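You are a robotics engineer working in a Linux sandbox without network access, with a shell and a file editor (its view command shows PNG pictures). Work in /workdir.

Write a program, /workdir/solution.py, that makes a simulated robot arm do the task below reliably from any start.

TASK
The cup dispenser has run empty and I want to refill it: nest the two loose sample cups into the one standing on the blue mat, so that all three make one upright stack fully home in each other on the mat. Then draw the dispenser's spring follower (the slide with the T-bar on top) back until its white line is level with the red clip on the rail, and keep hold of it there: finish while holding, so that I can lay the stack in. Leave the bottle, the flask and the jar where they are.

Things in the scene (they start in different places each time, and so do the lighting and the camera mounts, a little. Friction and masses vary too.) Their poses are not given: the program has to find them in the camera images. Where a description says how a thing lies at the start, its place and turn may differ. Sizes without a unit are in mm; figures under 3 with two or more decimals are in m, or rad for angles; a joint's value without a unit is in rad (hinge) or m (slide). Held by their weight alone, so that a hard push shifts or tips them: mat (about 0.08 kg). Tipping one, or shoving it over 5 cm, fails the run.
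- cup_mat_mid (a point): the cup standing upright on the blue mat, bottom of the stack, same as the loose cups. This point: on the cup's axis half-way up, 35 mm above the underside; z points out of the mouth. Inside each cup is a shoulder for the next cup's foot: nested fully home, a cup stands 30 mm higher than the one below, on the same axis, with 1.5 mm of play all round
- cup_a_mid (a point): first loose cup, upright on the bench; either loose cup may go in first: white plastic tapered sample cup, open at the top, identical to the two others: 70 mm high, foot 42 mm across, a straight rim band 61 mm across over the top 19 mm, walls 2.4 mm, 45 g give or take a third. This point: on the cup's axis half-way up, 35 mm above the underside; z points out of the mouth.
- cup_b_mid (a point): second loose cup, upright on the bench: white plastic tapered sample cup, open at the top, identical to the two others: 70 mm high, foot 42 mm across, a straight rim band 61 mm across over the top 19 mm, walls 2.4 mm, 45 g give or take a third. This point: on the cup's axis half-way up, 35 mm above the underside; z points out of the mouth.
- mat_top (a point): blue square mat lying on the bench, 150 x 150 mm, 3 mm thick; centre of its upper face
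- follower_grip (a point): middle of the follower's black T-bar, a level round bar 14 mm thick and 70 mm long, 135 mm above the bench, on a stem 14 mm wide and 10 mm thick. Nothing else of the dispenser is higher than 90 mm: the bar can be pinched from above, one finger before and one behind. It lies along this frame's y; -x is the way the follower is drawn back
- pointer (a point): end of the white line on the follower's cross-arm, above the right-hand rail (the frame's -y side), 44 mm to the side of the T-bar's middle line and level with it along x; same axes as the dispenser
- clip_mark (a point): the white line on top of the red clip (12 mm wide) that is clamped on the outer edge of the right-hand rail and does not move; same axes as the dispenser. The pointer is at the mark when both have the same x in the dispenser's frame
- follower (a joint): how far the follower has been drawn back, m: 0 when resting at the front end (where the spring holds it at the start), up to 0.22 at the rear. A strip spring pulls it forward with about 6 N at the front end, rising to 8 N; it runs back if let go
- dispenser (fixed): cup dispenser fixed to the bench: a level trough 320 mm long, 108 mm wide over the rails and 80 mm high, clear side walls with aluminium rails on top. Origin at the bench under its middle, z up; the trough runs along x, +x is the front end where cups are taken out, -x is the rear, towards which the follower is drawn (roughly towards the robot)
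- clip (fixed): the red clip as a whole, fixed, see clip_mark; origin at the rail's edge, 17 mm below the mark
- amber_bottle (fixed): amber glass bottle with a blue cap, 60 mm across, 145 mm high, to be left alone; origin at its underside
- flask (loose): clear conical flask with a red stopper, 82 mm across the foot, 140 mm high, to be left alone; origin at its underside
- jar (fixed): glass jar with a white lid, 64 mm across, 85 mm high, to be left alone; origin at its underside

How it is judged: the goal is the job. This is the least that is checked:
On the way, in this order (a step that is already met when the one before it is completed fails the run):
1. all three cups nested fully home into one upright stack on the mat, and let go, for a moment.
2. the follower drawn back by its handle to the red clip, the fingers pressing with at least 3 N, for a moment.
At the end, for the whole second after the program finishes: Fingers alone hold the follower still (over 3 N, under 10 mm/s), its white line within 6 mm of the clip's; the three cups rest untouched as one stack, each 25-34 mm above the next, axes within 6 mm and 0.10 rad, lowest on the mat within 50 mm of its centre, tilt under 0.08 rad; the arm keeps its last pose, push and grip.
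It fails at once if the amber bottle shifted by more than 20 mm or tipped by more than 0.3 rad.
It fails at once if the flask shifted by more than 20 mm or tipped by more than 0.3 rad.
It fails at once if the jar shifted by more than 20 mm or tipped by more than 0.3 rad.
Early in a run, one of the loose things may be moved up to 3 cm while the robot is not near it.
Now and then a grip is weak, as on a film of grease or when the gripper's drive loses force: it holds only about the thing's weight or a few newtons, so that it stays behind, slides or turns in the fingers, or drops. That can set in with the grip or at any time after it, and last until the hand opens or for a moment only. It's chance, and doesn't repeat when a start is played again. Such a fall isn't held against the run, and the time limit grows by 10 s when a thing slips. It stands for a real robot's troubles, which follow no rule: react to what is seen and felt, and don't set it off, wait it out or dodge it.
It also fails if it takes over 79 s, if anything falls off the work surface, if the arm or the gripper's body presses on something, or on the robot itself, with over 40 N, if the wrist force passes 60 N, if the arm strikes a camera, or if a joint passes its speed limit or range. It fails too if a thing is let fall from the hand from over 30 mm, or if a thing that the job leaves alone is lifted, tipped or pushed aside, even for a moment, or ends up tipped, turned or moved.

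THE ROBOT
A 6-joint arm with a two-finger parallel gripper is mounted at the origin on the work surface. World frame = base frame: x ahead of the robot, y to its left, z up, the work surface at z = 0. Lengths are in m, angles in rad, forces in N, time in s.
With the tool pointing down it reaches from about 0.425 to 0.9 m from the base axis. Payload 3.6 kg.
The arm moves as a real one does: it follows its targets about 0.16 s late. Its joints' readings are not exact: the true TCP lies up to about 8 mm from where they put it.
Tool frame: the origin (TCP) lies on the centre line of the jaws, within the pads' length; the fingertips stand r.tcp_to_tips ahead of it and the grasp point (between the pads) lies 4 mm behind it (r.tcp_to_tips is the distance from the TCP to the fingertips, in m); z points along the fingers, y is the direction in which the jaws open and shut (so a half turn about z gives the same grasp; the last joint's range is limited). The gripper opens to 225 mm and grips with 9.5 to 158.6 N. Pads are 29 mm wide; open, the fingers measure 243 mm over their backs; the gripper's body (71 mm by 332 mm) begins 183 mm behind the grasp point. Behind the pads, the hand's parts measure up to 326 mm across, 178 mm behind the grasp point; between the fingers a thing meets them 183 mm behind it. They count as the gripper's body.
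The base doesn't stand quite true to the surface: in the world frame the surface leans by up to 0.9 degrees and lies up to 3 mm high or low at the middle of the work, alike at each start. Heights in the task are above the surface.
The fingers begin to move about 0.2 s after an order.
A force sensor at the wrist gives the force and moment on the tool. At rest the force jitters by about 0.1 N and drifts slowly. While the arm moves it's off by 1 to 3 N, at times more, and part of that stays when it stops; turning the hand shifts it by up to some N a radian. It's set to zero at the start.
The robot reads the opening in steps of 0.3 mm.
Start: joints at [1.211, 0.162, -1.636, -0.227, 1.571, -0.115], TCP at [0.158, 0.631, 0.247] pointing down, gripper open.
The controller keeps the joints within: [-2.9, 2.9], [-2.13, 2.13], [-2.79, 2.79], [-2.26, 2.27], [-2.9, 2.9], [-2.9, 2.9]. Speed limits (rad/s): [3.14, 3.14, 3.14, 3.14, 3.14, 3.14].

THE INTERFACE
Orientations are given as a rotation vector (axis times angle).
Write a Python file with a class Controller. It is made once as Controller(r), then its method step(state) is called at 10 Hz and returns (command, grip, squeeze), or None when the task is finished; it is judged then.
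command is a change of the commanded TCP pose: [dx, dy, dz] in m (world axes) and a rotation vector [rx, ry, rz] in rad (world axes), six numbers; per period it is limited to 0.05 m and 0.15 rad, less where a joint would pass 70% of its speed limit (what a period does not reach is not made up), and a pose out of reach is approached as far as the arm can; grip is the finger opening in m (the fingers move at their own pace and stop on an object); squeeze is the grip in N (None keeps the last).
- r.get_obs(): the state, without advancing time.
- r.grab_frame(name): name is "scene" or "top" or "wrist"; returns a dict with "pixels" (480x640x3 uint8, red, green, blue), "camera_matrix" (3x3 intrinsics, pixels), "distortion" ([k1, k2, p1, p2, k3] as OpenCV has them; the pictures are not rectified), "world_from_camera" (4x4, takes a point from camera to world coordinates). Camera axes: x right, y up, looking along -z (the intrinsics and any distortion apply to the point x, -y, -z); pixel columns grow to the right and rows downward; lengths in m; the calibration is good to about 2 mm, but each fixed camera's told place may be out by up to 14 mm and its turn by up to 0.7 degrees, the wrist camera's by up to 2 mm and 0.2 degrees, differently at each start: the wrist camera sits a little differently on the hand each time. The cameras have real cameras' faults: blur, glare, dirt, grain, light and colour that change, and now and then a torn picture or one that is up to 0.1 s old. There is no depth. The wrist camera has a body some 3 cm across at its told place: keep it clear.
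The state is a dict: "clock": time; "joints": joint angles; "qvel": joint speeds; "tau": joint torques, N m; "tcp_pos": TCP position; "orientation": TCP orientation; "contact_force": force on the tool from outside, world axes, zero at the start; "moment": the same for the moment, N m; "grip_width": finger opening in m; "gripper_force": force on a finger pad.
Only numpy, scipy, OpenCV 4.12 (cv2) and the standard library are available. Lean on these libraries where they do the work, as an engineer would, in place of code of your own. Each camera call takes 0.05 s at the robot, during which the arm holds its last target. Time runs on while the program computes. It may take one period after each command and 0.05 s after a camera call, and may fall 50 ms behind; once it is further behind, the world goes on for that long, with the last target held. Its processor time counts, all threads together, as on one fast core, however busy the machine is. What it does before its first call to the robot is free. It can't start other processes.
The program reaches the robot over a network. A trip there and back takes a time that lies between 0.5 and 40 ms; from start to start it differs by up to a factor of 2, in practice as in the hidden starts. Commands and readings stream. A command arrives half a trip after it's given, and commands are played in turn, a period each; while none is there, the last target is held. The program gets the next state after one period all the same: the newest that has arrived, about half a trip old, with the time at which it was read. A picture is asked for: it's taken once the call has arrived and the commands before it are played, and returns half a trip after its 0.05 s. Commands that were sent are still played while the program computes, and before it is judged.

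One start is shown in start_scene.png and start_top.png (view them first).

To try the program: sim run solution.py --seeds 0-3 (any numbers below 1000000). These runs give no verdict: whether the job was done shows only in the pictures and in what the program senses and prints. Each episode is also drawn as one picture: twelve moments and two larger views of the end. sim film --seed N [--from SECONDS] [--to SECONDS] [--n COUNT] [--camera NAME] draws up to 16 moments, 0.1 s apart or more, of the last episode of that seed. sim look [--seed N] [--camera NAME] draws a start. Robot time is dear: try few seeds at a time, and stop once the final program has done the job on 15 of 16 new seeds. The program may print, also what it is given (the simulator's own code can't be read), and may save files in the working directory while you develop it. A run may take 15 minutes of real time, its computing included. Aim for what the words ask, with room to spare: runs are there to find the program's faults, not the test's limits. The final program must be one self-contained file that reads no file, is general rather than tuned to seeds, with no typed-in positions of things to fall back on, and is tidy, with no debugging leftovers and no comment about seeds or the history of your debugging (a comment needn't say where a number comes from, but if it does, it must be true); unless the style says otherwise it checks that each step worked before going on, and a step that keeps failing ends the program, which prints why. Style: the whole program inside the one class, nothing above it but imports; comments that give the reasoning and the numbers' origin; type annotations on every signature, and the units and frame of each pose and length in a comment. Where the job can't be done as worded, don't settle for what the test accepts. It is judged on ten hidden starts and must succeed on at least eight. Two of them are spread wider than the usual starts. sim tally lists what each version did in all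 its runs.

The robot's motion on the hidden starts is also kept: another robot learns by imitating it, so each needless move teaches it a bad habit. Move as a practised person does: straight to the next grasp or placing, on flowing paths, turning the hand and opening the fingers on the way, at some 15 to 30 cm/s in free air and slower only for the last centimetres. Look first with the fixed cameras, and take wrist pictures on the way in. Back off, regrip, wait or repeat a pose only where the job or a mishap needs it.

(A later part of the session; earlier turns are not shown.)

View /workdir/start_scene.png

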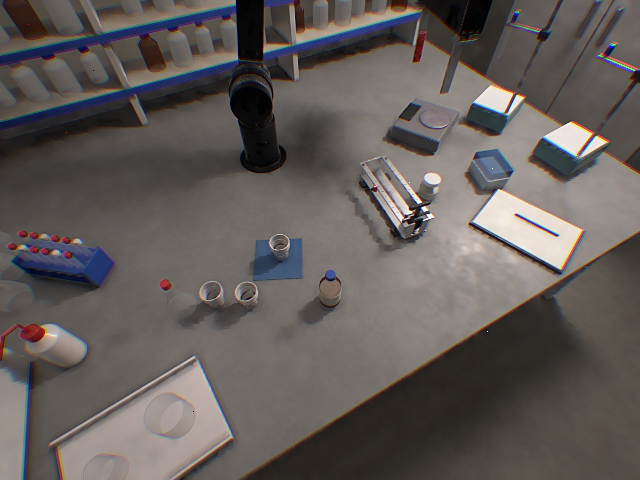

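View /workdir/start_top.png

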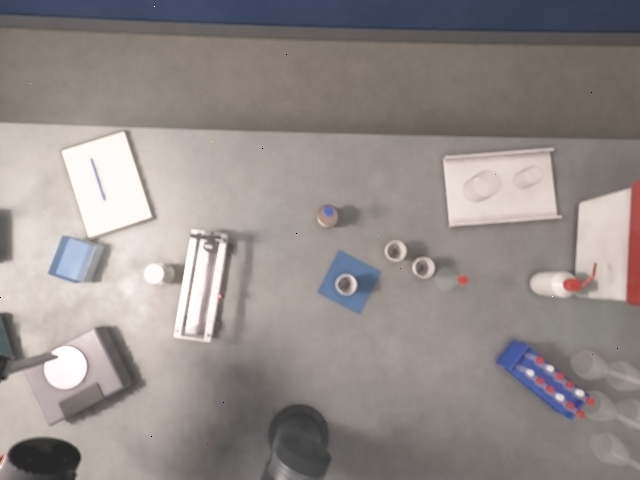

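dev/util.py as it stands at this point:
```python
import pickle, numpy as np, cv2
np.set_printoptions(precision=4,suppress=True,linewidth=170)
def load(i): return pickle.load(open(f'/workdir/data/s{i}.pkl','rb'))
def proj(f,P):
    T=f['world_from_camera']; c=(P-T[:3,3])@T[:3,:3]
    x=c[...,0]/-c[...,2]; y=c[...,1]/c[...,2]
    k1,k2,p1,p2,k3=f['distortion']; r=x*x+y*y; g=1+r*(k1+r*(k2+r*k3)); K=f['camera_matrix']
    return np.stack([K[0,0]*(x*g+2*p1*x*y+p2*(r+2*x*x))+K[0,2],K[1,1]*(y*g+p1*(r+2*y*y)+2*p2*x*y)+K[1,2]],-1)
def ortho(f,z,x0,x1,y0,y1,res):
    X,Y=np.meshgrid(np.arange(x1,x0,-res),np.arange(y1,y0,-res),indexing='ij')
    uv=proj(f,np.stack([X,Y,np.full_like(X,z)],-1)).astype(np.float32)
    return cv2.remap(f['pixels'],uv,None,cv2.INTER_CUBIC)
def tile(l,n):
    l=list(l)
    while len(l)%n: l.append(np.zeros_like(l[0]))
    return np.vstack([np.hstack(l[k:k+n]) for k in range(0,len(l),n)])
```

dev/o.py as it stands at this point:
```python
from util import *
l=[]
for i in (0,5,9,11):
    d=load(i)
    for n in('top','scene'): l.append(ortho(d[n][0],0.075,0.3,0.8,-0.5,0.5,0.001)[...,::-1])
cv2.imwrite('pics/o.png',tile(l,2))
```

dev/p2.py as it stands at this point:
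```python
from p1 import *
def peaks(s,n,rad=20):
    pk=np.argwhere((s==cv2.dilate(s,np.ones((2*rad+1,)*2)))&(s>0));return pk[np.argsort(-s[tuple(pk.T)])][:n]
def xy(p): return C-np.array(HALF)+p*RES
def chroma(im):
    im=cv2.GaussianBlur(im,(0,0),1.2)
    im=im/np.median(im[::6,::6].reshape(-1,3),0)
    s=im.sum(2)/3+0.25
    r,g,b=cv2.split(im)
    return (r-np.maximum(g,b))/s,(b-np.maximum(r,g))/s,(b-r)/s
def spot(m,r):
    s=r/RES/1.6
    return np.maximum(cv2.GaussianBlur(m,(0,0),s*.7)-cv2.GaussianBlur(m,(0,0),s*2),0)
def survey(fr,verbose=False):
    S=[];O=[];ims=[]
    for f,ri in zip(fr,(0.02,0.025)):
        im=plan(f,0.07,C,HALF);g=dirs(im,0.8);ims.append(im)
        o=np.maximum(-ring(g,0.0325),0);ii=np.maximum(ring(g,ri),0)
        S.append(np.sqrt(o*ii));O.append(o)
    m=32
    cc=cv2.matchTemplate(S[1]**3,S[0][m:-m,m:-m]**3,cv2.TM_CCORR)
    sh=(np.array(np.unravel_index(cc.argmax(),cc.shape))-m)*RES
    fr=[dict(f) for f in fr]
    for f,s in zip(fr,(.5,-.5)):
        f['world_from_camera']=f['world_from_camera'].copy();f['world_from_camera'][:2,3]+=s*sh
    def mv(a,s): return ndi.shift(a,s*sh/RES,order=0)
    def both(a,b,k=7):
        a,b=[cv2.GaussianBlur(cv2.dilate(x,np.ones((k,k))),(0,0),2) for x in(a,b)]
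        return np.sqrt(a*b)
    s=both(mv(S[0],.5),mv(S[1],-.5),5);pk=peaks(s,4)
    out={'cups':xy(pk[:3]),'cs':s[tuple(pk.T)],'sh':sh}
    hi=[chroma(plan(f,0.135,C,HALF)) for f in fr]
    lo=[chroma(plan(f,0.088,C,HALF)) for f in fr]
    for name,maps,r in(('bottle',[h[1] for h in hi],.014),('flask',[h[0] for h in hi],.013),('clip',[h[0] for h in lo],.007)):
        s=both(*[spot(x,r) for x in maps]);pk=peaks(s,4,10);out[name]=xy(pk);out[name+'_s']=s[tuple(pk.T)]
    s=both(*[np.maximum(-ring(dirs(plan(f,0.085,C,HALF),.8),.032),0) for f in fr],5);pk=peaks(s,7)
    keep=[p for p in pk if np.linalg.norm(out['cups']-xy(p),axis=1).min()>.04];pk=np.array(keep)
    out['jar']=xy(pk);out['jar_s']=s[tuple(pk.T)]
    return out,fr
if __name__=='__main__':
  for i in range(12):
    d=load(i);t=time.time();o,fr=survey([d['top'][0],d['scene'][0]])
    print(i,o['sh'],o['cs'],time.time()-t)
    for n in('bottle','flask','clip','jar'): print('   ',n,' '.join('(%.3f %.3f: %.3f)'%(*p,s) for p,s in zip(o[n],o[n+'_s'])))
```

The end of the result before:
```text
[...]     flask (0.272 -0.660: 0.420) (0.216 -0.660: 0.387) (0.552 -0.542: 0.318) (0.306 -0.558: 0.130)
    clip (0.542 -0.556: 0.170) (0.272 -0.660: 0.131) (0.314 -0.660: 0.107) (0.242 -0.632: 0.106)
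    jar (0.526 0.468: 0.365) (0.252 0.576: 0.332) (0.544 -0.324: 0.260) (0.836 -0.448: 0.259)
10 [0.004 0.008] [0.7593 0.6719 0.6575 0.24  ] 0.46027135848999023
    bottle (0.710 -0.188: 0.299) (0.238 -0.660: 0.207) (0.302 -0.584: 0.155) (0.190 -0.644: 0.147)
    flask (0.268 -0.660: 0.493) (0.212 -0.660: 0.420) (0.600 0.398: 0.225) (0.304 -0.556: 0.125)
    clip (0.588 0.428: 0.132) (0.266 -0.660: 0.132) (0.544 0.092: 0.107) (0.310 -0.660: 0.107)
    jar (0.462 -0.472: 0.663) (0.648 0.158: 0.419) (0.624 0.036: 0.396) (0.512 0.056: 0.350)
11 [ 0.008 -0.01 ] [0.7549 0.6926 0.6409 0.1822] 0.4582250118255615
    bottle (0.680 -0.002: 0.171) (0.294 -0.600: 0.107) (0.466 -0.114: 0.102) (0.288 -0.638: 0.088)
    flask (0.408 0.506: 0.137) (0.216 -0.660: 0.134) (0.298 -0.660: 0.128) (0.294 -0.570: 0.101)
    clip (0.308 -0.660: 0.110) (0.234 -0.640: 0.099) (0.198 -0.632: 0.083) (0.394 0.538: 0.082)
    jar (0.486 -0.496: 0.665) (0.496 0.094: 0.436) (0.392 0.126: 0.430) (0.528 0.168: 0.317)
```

```bash
cd /workdir; sed -i 's/return (r-np.maximum(g,b))\/s,/return (r-g-np.abs(g-b))\/s,/' dev/p2.py; sed -i 's/pk=peaks(s,4,10)/pk=peaks(s,8,10)/' dev/p2.py; cat > dev/p3.py <<'E'
from p2 import *
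def ax(y): return np.array([np.cos(y),np.sin(y)]),np.array([-np.sin(y),np.cos(y)])
def rails(fr,clip,yaw):
    ex,ey=ax(yaw);s=0
    for f in fr:
        g=plan(f,.08,clip+.02*ex+.058*ey,(.09,.07),yaw=yaw).mean(2)
        d=cv2.Sobel(g,-1,1,0);d/=np.abs(d)+4*np.median(g)*.04
        s+=np.mean(d.mean(0)**2)
    return s
def disp(o,fr):
    res=[]
    for c,cs in zip(o['clip'],o['clip_s']):
        if not .3<np.linalg.norm(c)<.9: continue
        ys=np.arctan2(c[1],c[0])+np.arange(-1.3,1.3,.06)
        s=[rails(fr,c,y) for y in ys];k=np.argmax(s);res.append((s[k]*cs,s[k],c,ys[k]))
    res.sort(key=lambda a:-a[0]);_,_,c,y=res[0]
    y=max(y+np.arange(-.05,.051,.01),key=lambda y:rails(fr,c,y))
    ex,ey=ax(y);p=0
    for f in fr:
        g=plan(f,.135,c+.15*ex+.058*ey,(.11,.026),yaw=y).mean(2).mean(1)
        p=p+np.log(ndi.gaussian_filter1d(g,2)+5)
    bar=c+(.04+p.argmin()*RES)*ex+.058*ey
    return c,y,bar,res
if __name__=='__main__':
  l=[]
  for i in range(12):
    d=load(i);o,fr=survey([d['top'][0],d['scene'][0]]);t=time.time()
    c,y,bar,res=disp(o,fr)
    print(i,c,'%.2f'%y,bar,[(round(float(r[0]),3),round(float(r[1]),2)) for r in res],time.time()-t)
    for f in fr:
        im=plan(f,.135,bar,(.1,.08),.0005,y).astype(np.uint8);cv2.rectangle(im,(90,186),(230,214),(0,255,0));l.append(im[::-1,::-1,::-1])
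  cv2.imwrite('pics/o.png',tile(l,6))
E
python3 dev/p3.py
```

View /workdir/pics/o.png

```text
0 [0.504 0.112] -0.29 [0.6567 0.1268] [(0.065, 0.62), (0.021, 0.19), (0.014, 0.12), (0.009, 0.08), (0.006, 0.07), (0.005, 0.08), (0.004, 0.05), (0.004, 0.05)] 0.46549129486083984
1 [0.456 0.212] 0.28 [0.5884 0.3097] [(0.05, 0.4), (0.02, 0.2), (0.019, 0.15), (0.017, 0.14), (0.012, 0.12), (0.006, 0.03), (0.006, 0.06), (0.002, 0.02)] 0.45541810989379883
2 [0.51  0.172] -0.24 [0.6638 0.1934] [(0.077, 0.61), (0.031, 0.22), (0.025, 0.27), (0.024, 0.22), (0.017, 0.14), (0.005, 0.04), (0.004, 0.05), (0.004, 0.03)] 0.4265940189361572
3 [0.502 0.196] 0.06 [0.6601 0.264 ] [(0.048, 0.48), (0.027, 0.24), (0.017, 0.21), (0.014, 0.13), (0.008, 0.1), (0.006, 0.07), (0.005, 0.04), (0.002, 0.02)] 0.4765808582305908
4 [0.466 0.194] -0.26 [0.6219 0.2132] [(0.07, 0.54), (0.033, 0.2), (0.015, 0.13), (0.007, 0.09), (0.007, 0.08), (0.006, 0.08), (0.005, 0.02), (0.003, 0.03)] 0.4705777168273926
5 [0.444 0.192] -0.12 [0.6118 0.2299] [(0.063, 0.46), (0.023, 0.17), (0.02, 0.12), (0.008, 0.07), (0.006, 0.07), (0.005, 0.06), (0.002, 0.03), (0.002, 0.02)] 0.4922466278076172
6 [0.404 0.144] -0.06 [0.5391 0.1943] [(0.061, 0.49), (0.017, 0.17), (0.013, 0.15), (0.007, 0.08), (0.006, 0.06), (0.006, 0.03), (0.006, 0.09), (0.004, 0.06)] 0.4698963165283203
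7 [0.508 0.11 ] -0.17 [0.6754 0.1406] [(0.072, 0.64), (0.028, 0.21), (0.025, 0.23), (0.023, 0.24), (0.013, 0.12), (0.006, 0.06), (0.005, 0.05), (0.003, 0.02)] 0.46765971183776855
8 [0.53  0.196] 0.17 [0.6578 0.2774] [(0.037, 0.42), (0.025, 0.24), (0.018, 0.19), (0.013, 0.13), (0.009, 0.11), (0.007, 0.04), (0.004, 0.05), (0.003, 0.04)] 0.4334239959716797
9 [ 0.272 -0.66 ] -2.25 [ 0.292  -0.7276] [(0.029, 0.22), (0.027, 0.32), (0.025, 0.23), (0.015, 0.14), (0.015, 0.09), (0.011, 0.12), (0.004, 0.04), (0.002, 0.03)] 0.4623556137084961
10 [0.542 0.092] -0.21 [0.7008 0.1172] [(0.06, 0.56), (0.029, 0.22), (0.024, 0.23), (0.015, 0.14), (0.014, 0.16), (0.006, 0.06), (0.005, 0.04), (0.004, 0.05)] 0.4605739116668701
11 [ 0.234 -0.64 ] -2.24 [ 0.2112 -0.7622] [(0.019, 0.19), (0.014, 0.17), (0.012, 0.11), (0.008, 0.1), (0.005, 0.08), (0.004, 0.05), (0.003, 0.04), (0.003, 0.04)] 0.45434093475341797
```

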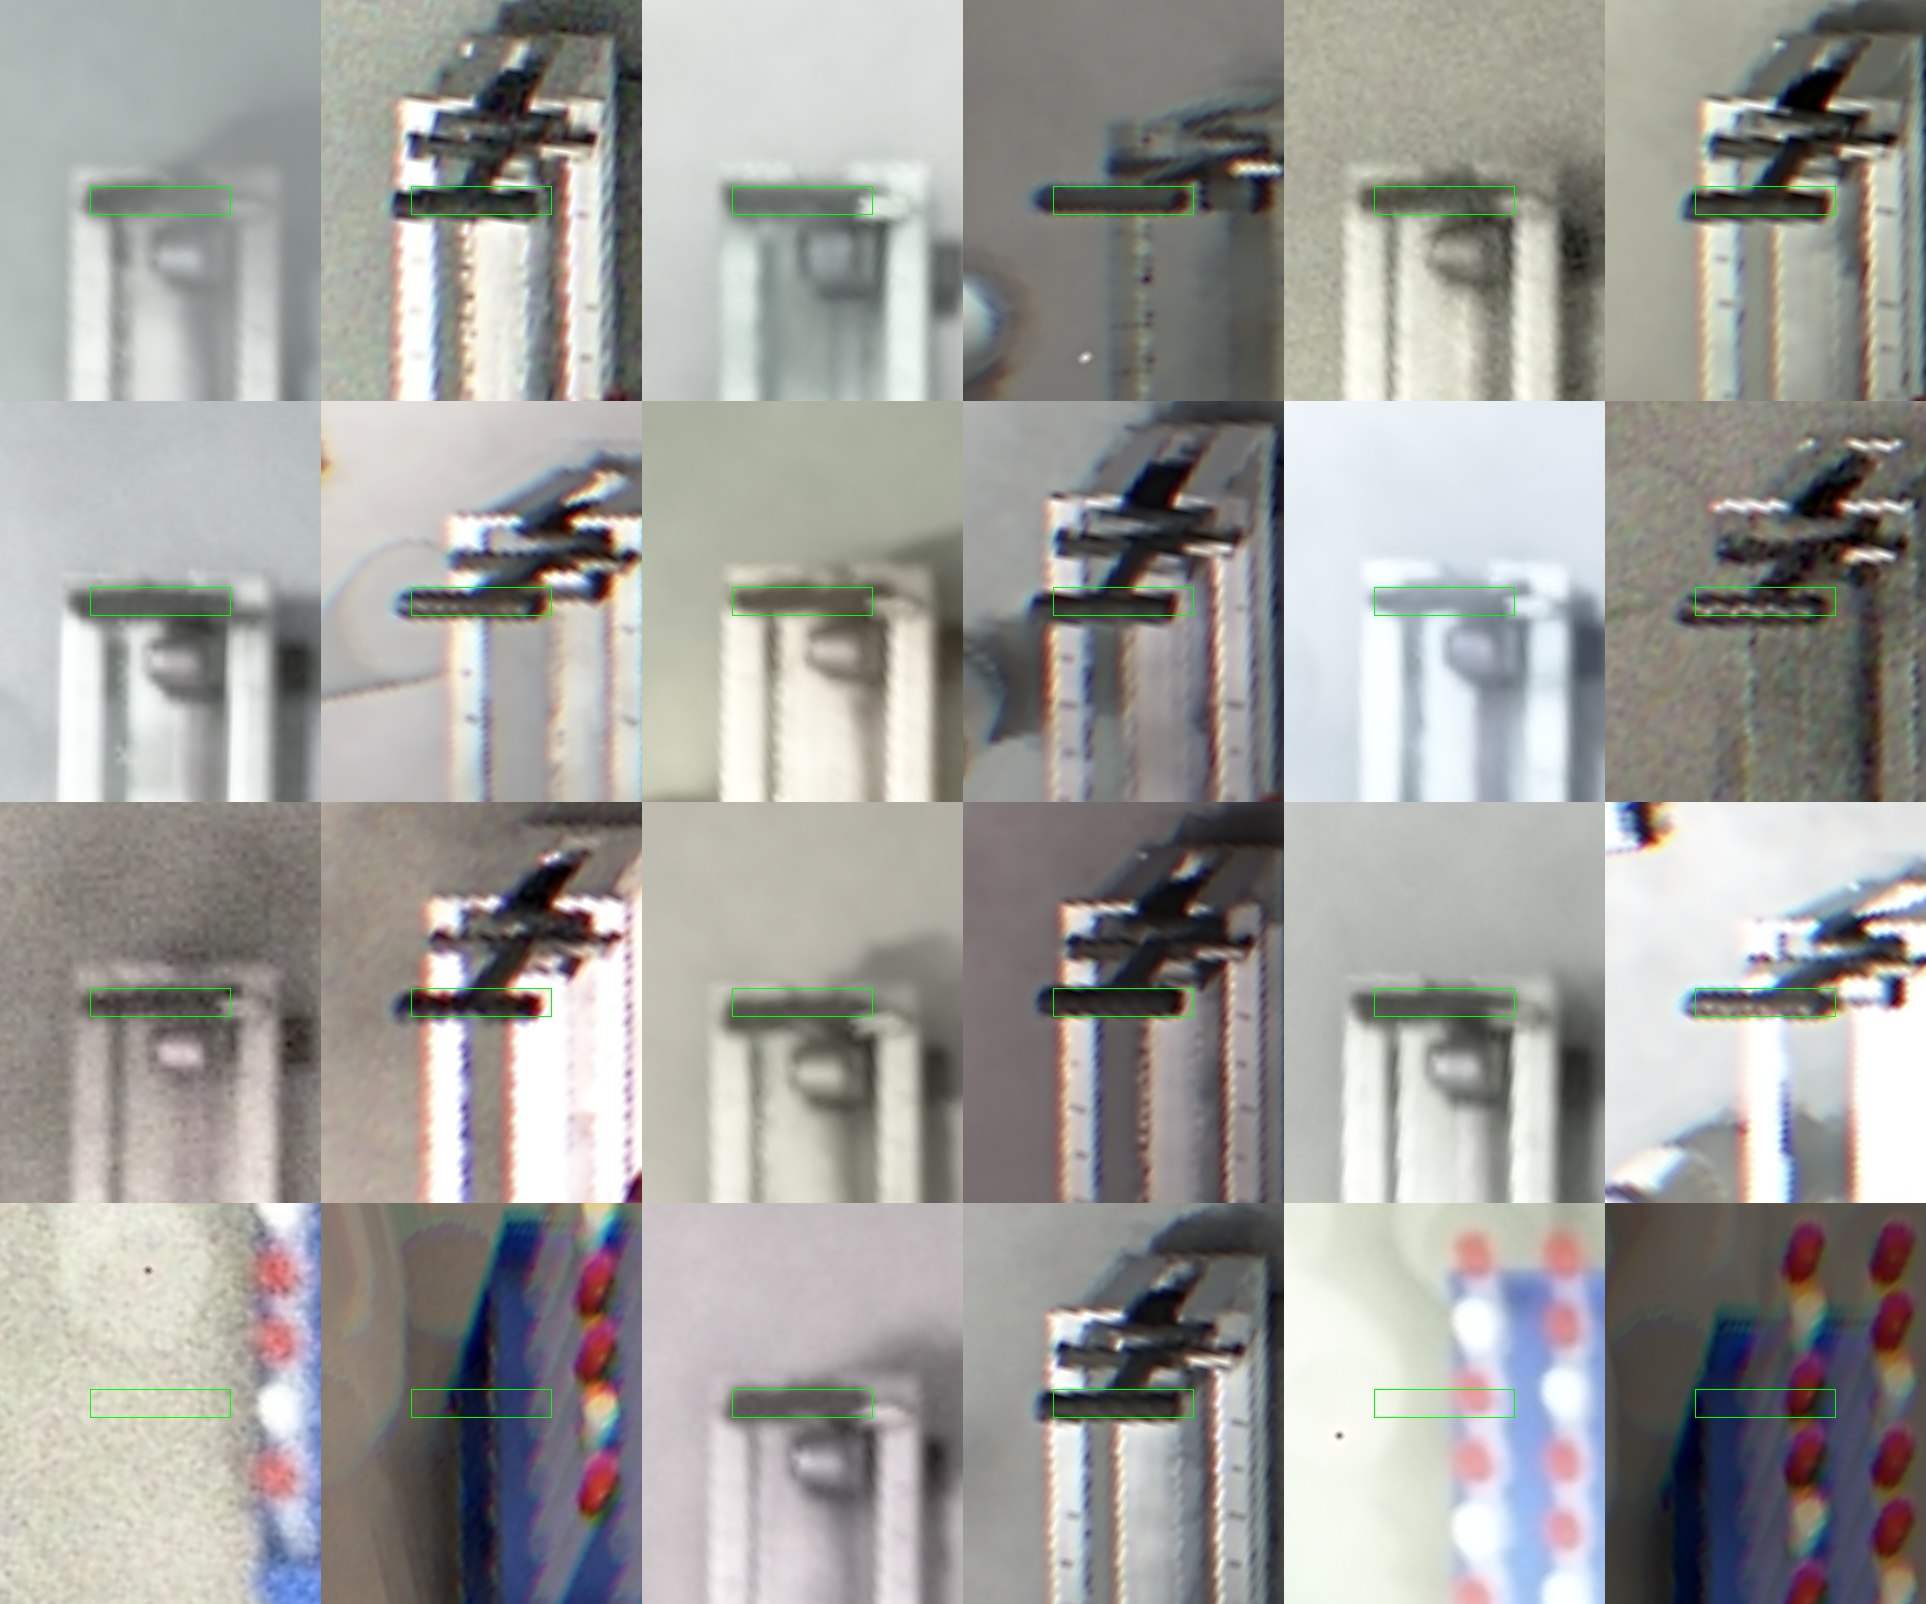

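```bash
cd /workdir; cat > dev/fly.py <<'E'
import numpy as np, pickle, time
from scipy.spatial.transform import Rotation as R
CFG={0:dict(mat=(0.46,-0.012),a=(0.534,-0.233),bar=(0.657,0.133),y=-0.29,clip=.155),
     5:dict(mat=(0.543,-0.013),a=(0.553,-0.233),bar=(0.612,0.235),y=-0.12,clip=.165)}
class Controller:
    def __init__(s,r):
        s.r=r;s.g=None;s.log=[];s.fr=[];s.grip=.225;s.sq=20
    def step(s,st):
        s.st=st;s.log.append(dict(st,cmd=getattr(s,'p',np.zeros(4)).copy(),grip=s.grip))
        if s.g is None: s.g=s.run()
        try: d=next(s.g)
        except StopIteration:
            pickle.dump((s.log,s.fr),open(f'/workdir/data/fly{s.seed}.pkl','wb'));return None
        return [*d[:3],0,0,d[3]],s.grip,s.sq
    def snap(s,tag):
        f=s.r.grab_frame('wrist');f['tag']=tag;f['st0']=s.st;f['st']=s.r.get_obs();s.fr.append(f)
    def go(s,p,T,every=0,tag=''):
        d=np.array(p)-s.p;n=int(T*10);m=lambda t:t**3*(10-15*t+6*t*t)
        for k in range(n):
            e=d*(m((k+1)/n)-m(k/n));s.p=s.p+e;yield e
            if every and k%every==every-1: s.snap(tag+'_mv')
    def wait(s,n):
        for k in range(n): yield np.zeros(4)
    def run(s):
        t=s.r.grab_frame('top')['world_from_camera'][0,3]
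        s.seed=0 if abs(t-0.4831)<2e-4 else 5;c=CFG[s.seed]
        s.p=np.array([.158,.631,.247,1.326]);s.grip=.09
        yield from s.go([*c['mat'],.22,0],3.5,4,'tomat');yield from s.wait(5);s.snap('mat22')
        yield from s.go([*c['mat'],.12,0],1,2,'down');yield from s.wait(5);s.snap('mat12');s.snap('mat12')
        yield from s.go([*c['mat'],.12,-1.5],2.2);yield from s.wait(5);s.snap('mat12y')
        yield from s.go([*c['mat'],.12,1.0],3.4);yield from s.wait(5);s.snap('mat12y')
        yield from s.go([*c['a'],.12,0],1.8,2,'toa');yield from s.wait(5);s.snap('a12')
        yield from s.go([*c['a'],.09,0],.6);yield from s.wait(5);s.snap('a09')
        yield from s.go([*c['a'],.22,0],.9)
        yield from s.go([*c['bar'],.22,c['y']-np.pi/2],2.6,3,'tobar');yield from s.wait(5);s.snap('bar22');s.grip=.05
        yield from s.go([*c['bar'],.165,c['y']-np.pi/2],.8);yield from s.wait(5);s.snap('bar165')
        s.grip=0.014
        b=np.array(c['bar'])-c['clip']*np.array([np.cos(c['y']),np.sin(c['y'])])
        yield from s.go([*b,.165,c['y']-np.pi/2],1.5,3,'toclip');yield from s.wait(5);s.snap('clip')
E
sim run dev/fly.py --seeds 0; sim run dev/fly.py --seeds 5
cat > dev/v.py <<'E'
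from util import *
import sys
log,fr=pickle.load(open(f'data/fly{sys.argv[1]}.pkl','rb'))
l=[]
for f in fr:
    if f['tag'].endswith('mv')==(len(sys.argv)>2):
        im=f['pixels'][...,::-1].copy();cv2.putText(im,f['tag'],(5,470),0,.7,(0,255,0));l.append(im if len(sys.argv)<3 else cv2.resize(im,None,fx=.5,fy=.5))
cv2.imwrite(f'pics/v{sys.argv[1]}.png',tile(l,3 if len(sys.argv)<3 else 6))
E
python3 dev/v.py 0; python3 dev/v.py 5
```

View /workdir/pics/v0.png

View /workdir/pics/v5.png

```text
seed 0: ran (27.03 s)
  peaks (forces smoothed over 0.04 s; joint_speed as a share of its limit): {'wrist_N': 6.09, 'joint_speed': 0.55}
seed 0 drawn, picture: /workdir/pics/film_13_0.png
1 run
seed 5: ran (27.01 s)
  peaks (forces smoothed over 0.04 s; joint_speed as a share of its limit): {'wrist_N': 6.05, 'joint_speed': 0.55}
seed 5 drawn, picture: /workdir/pics/film_14_5.png
1 run
```

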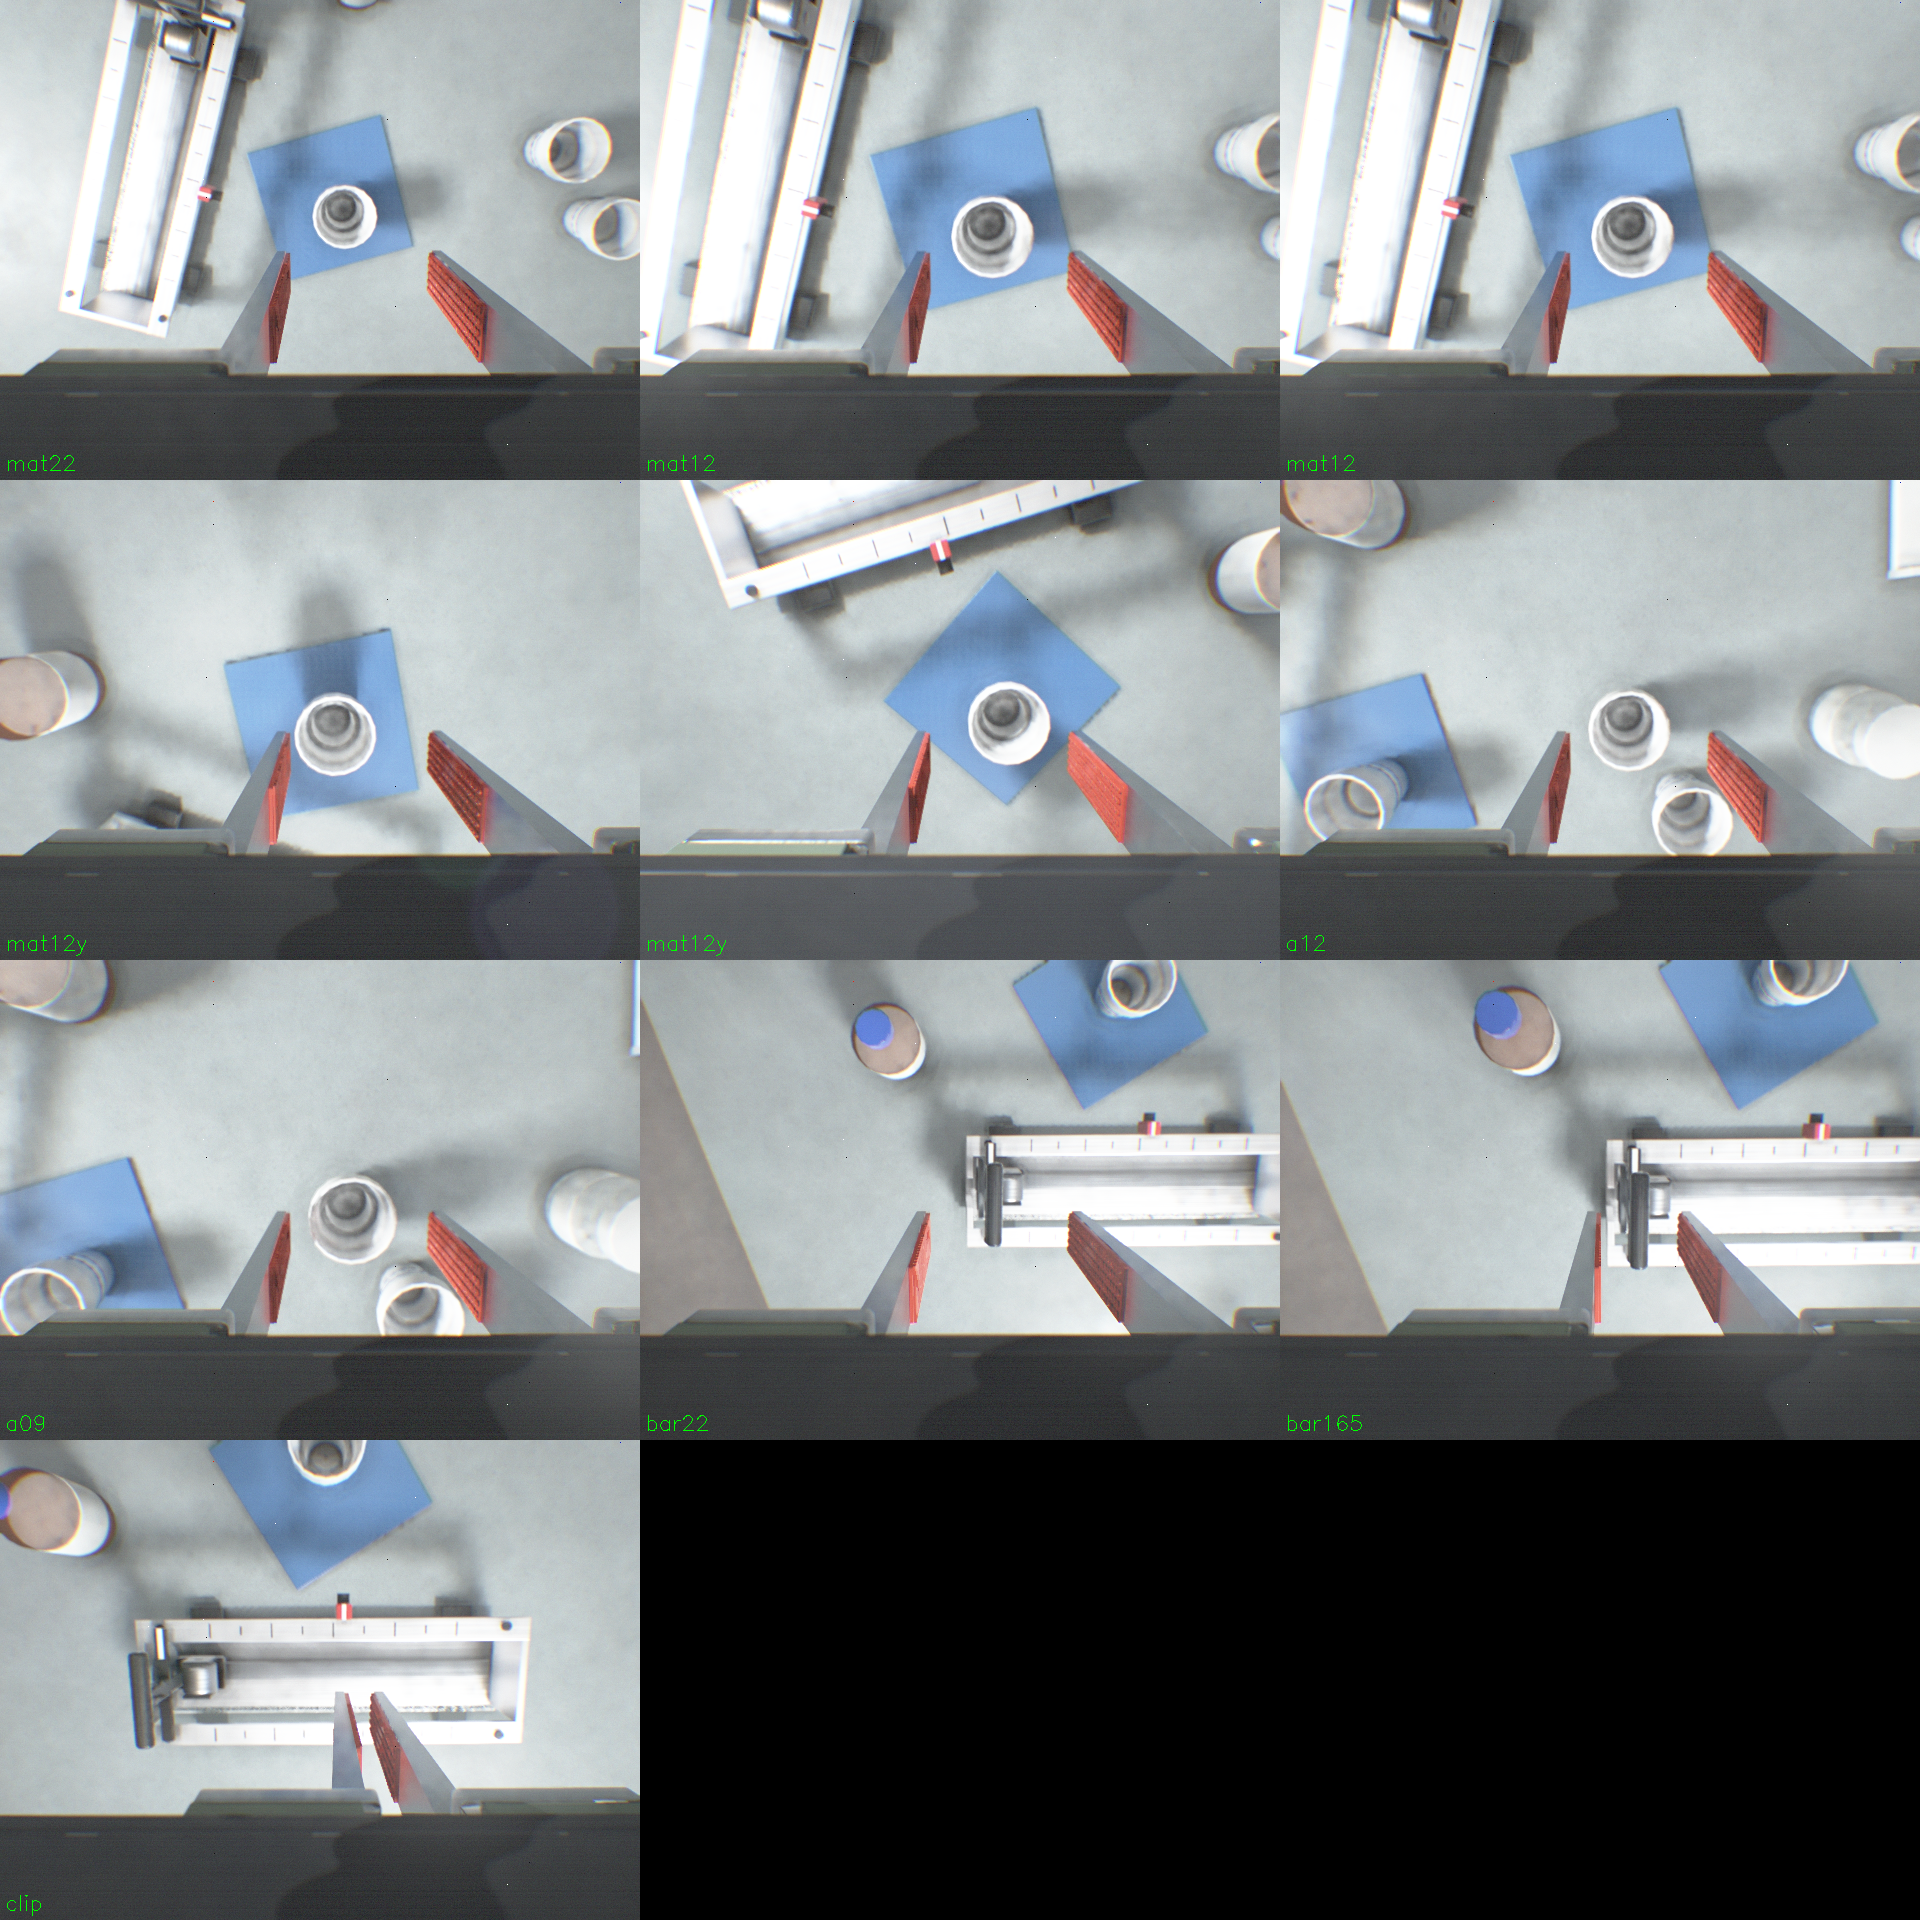

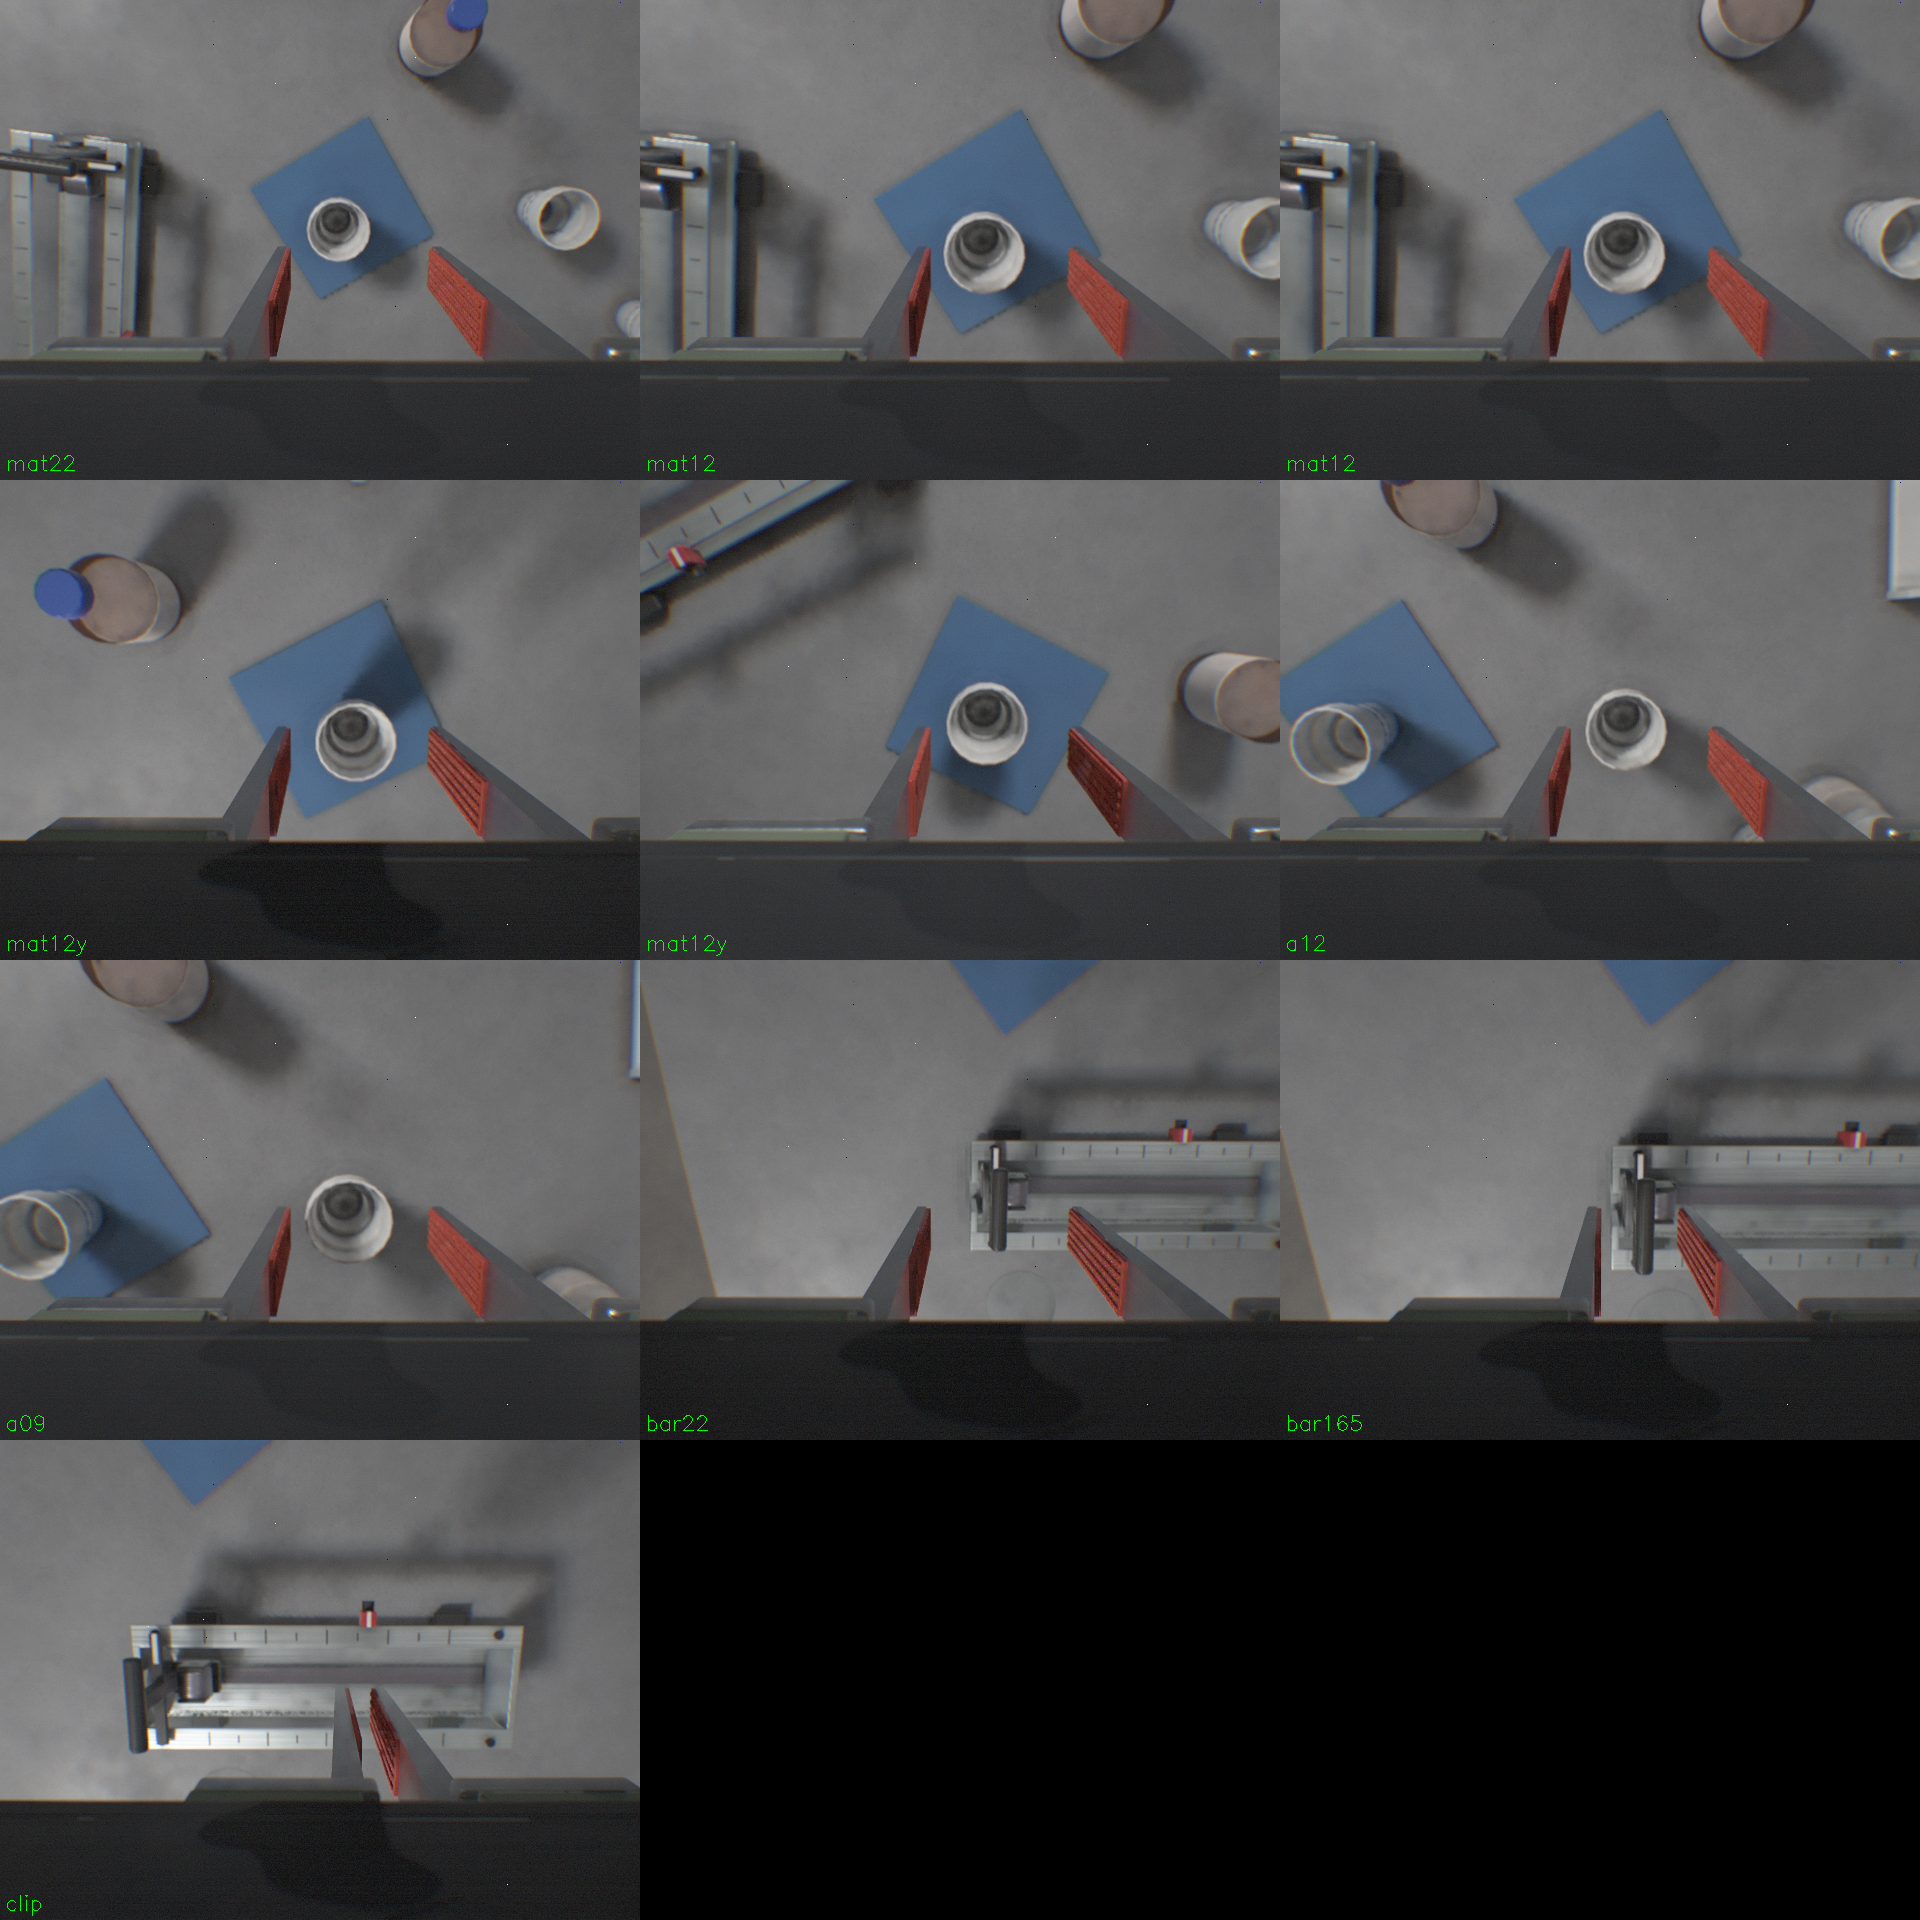

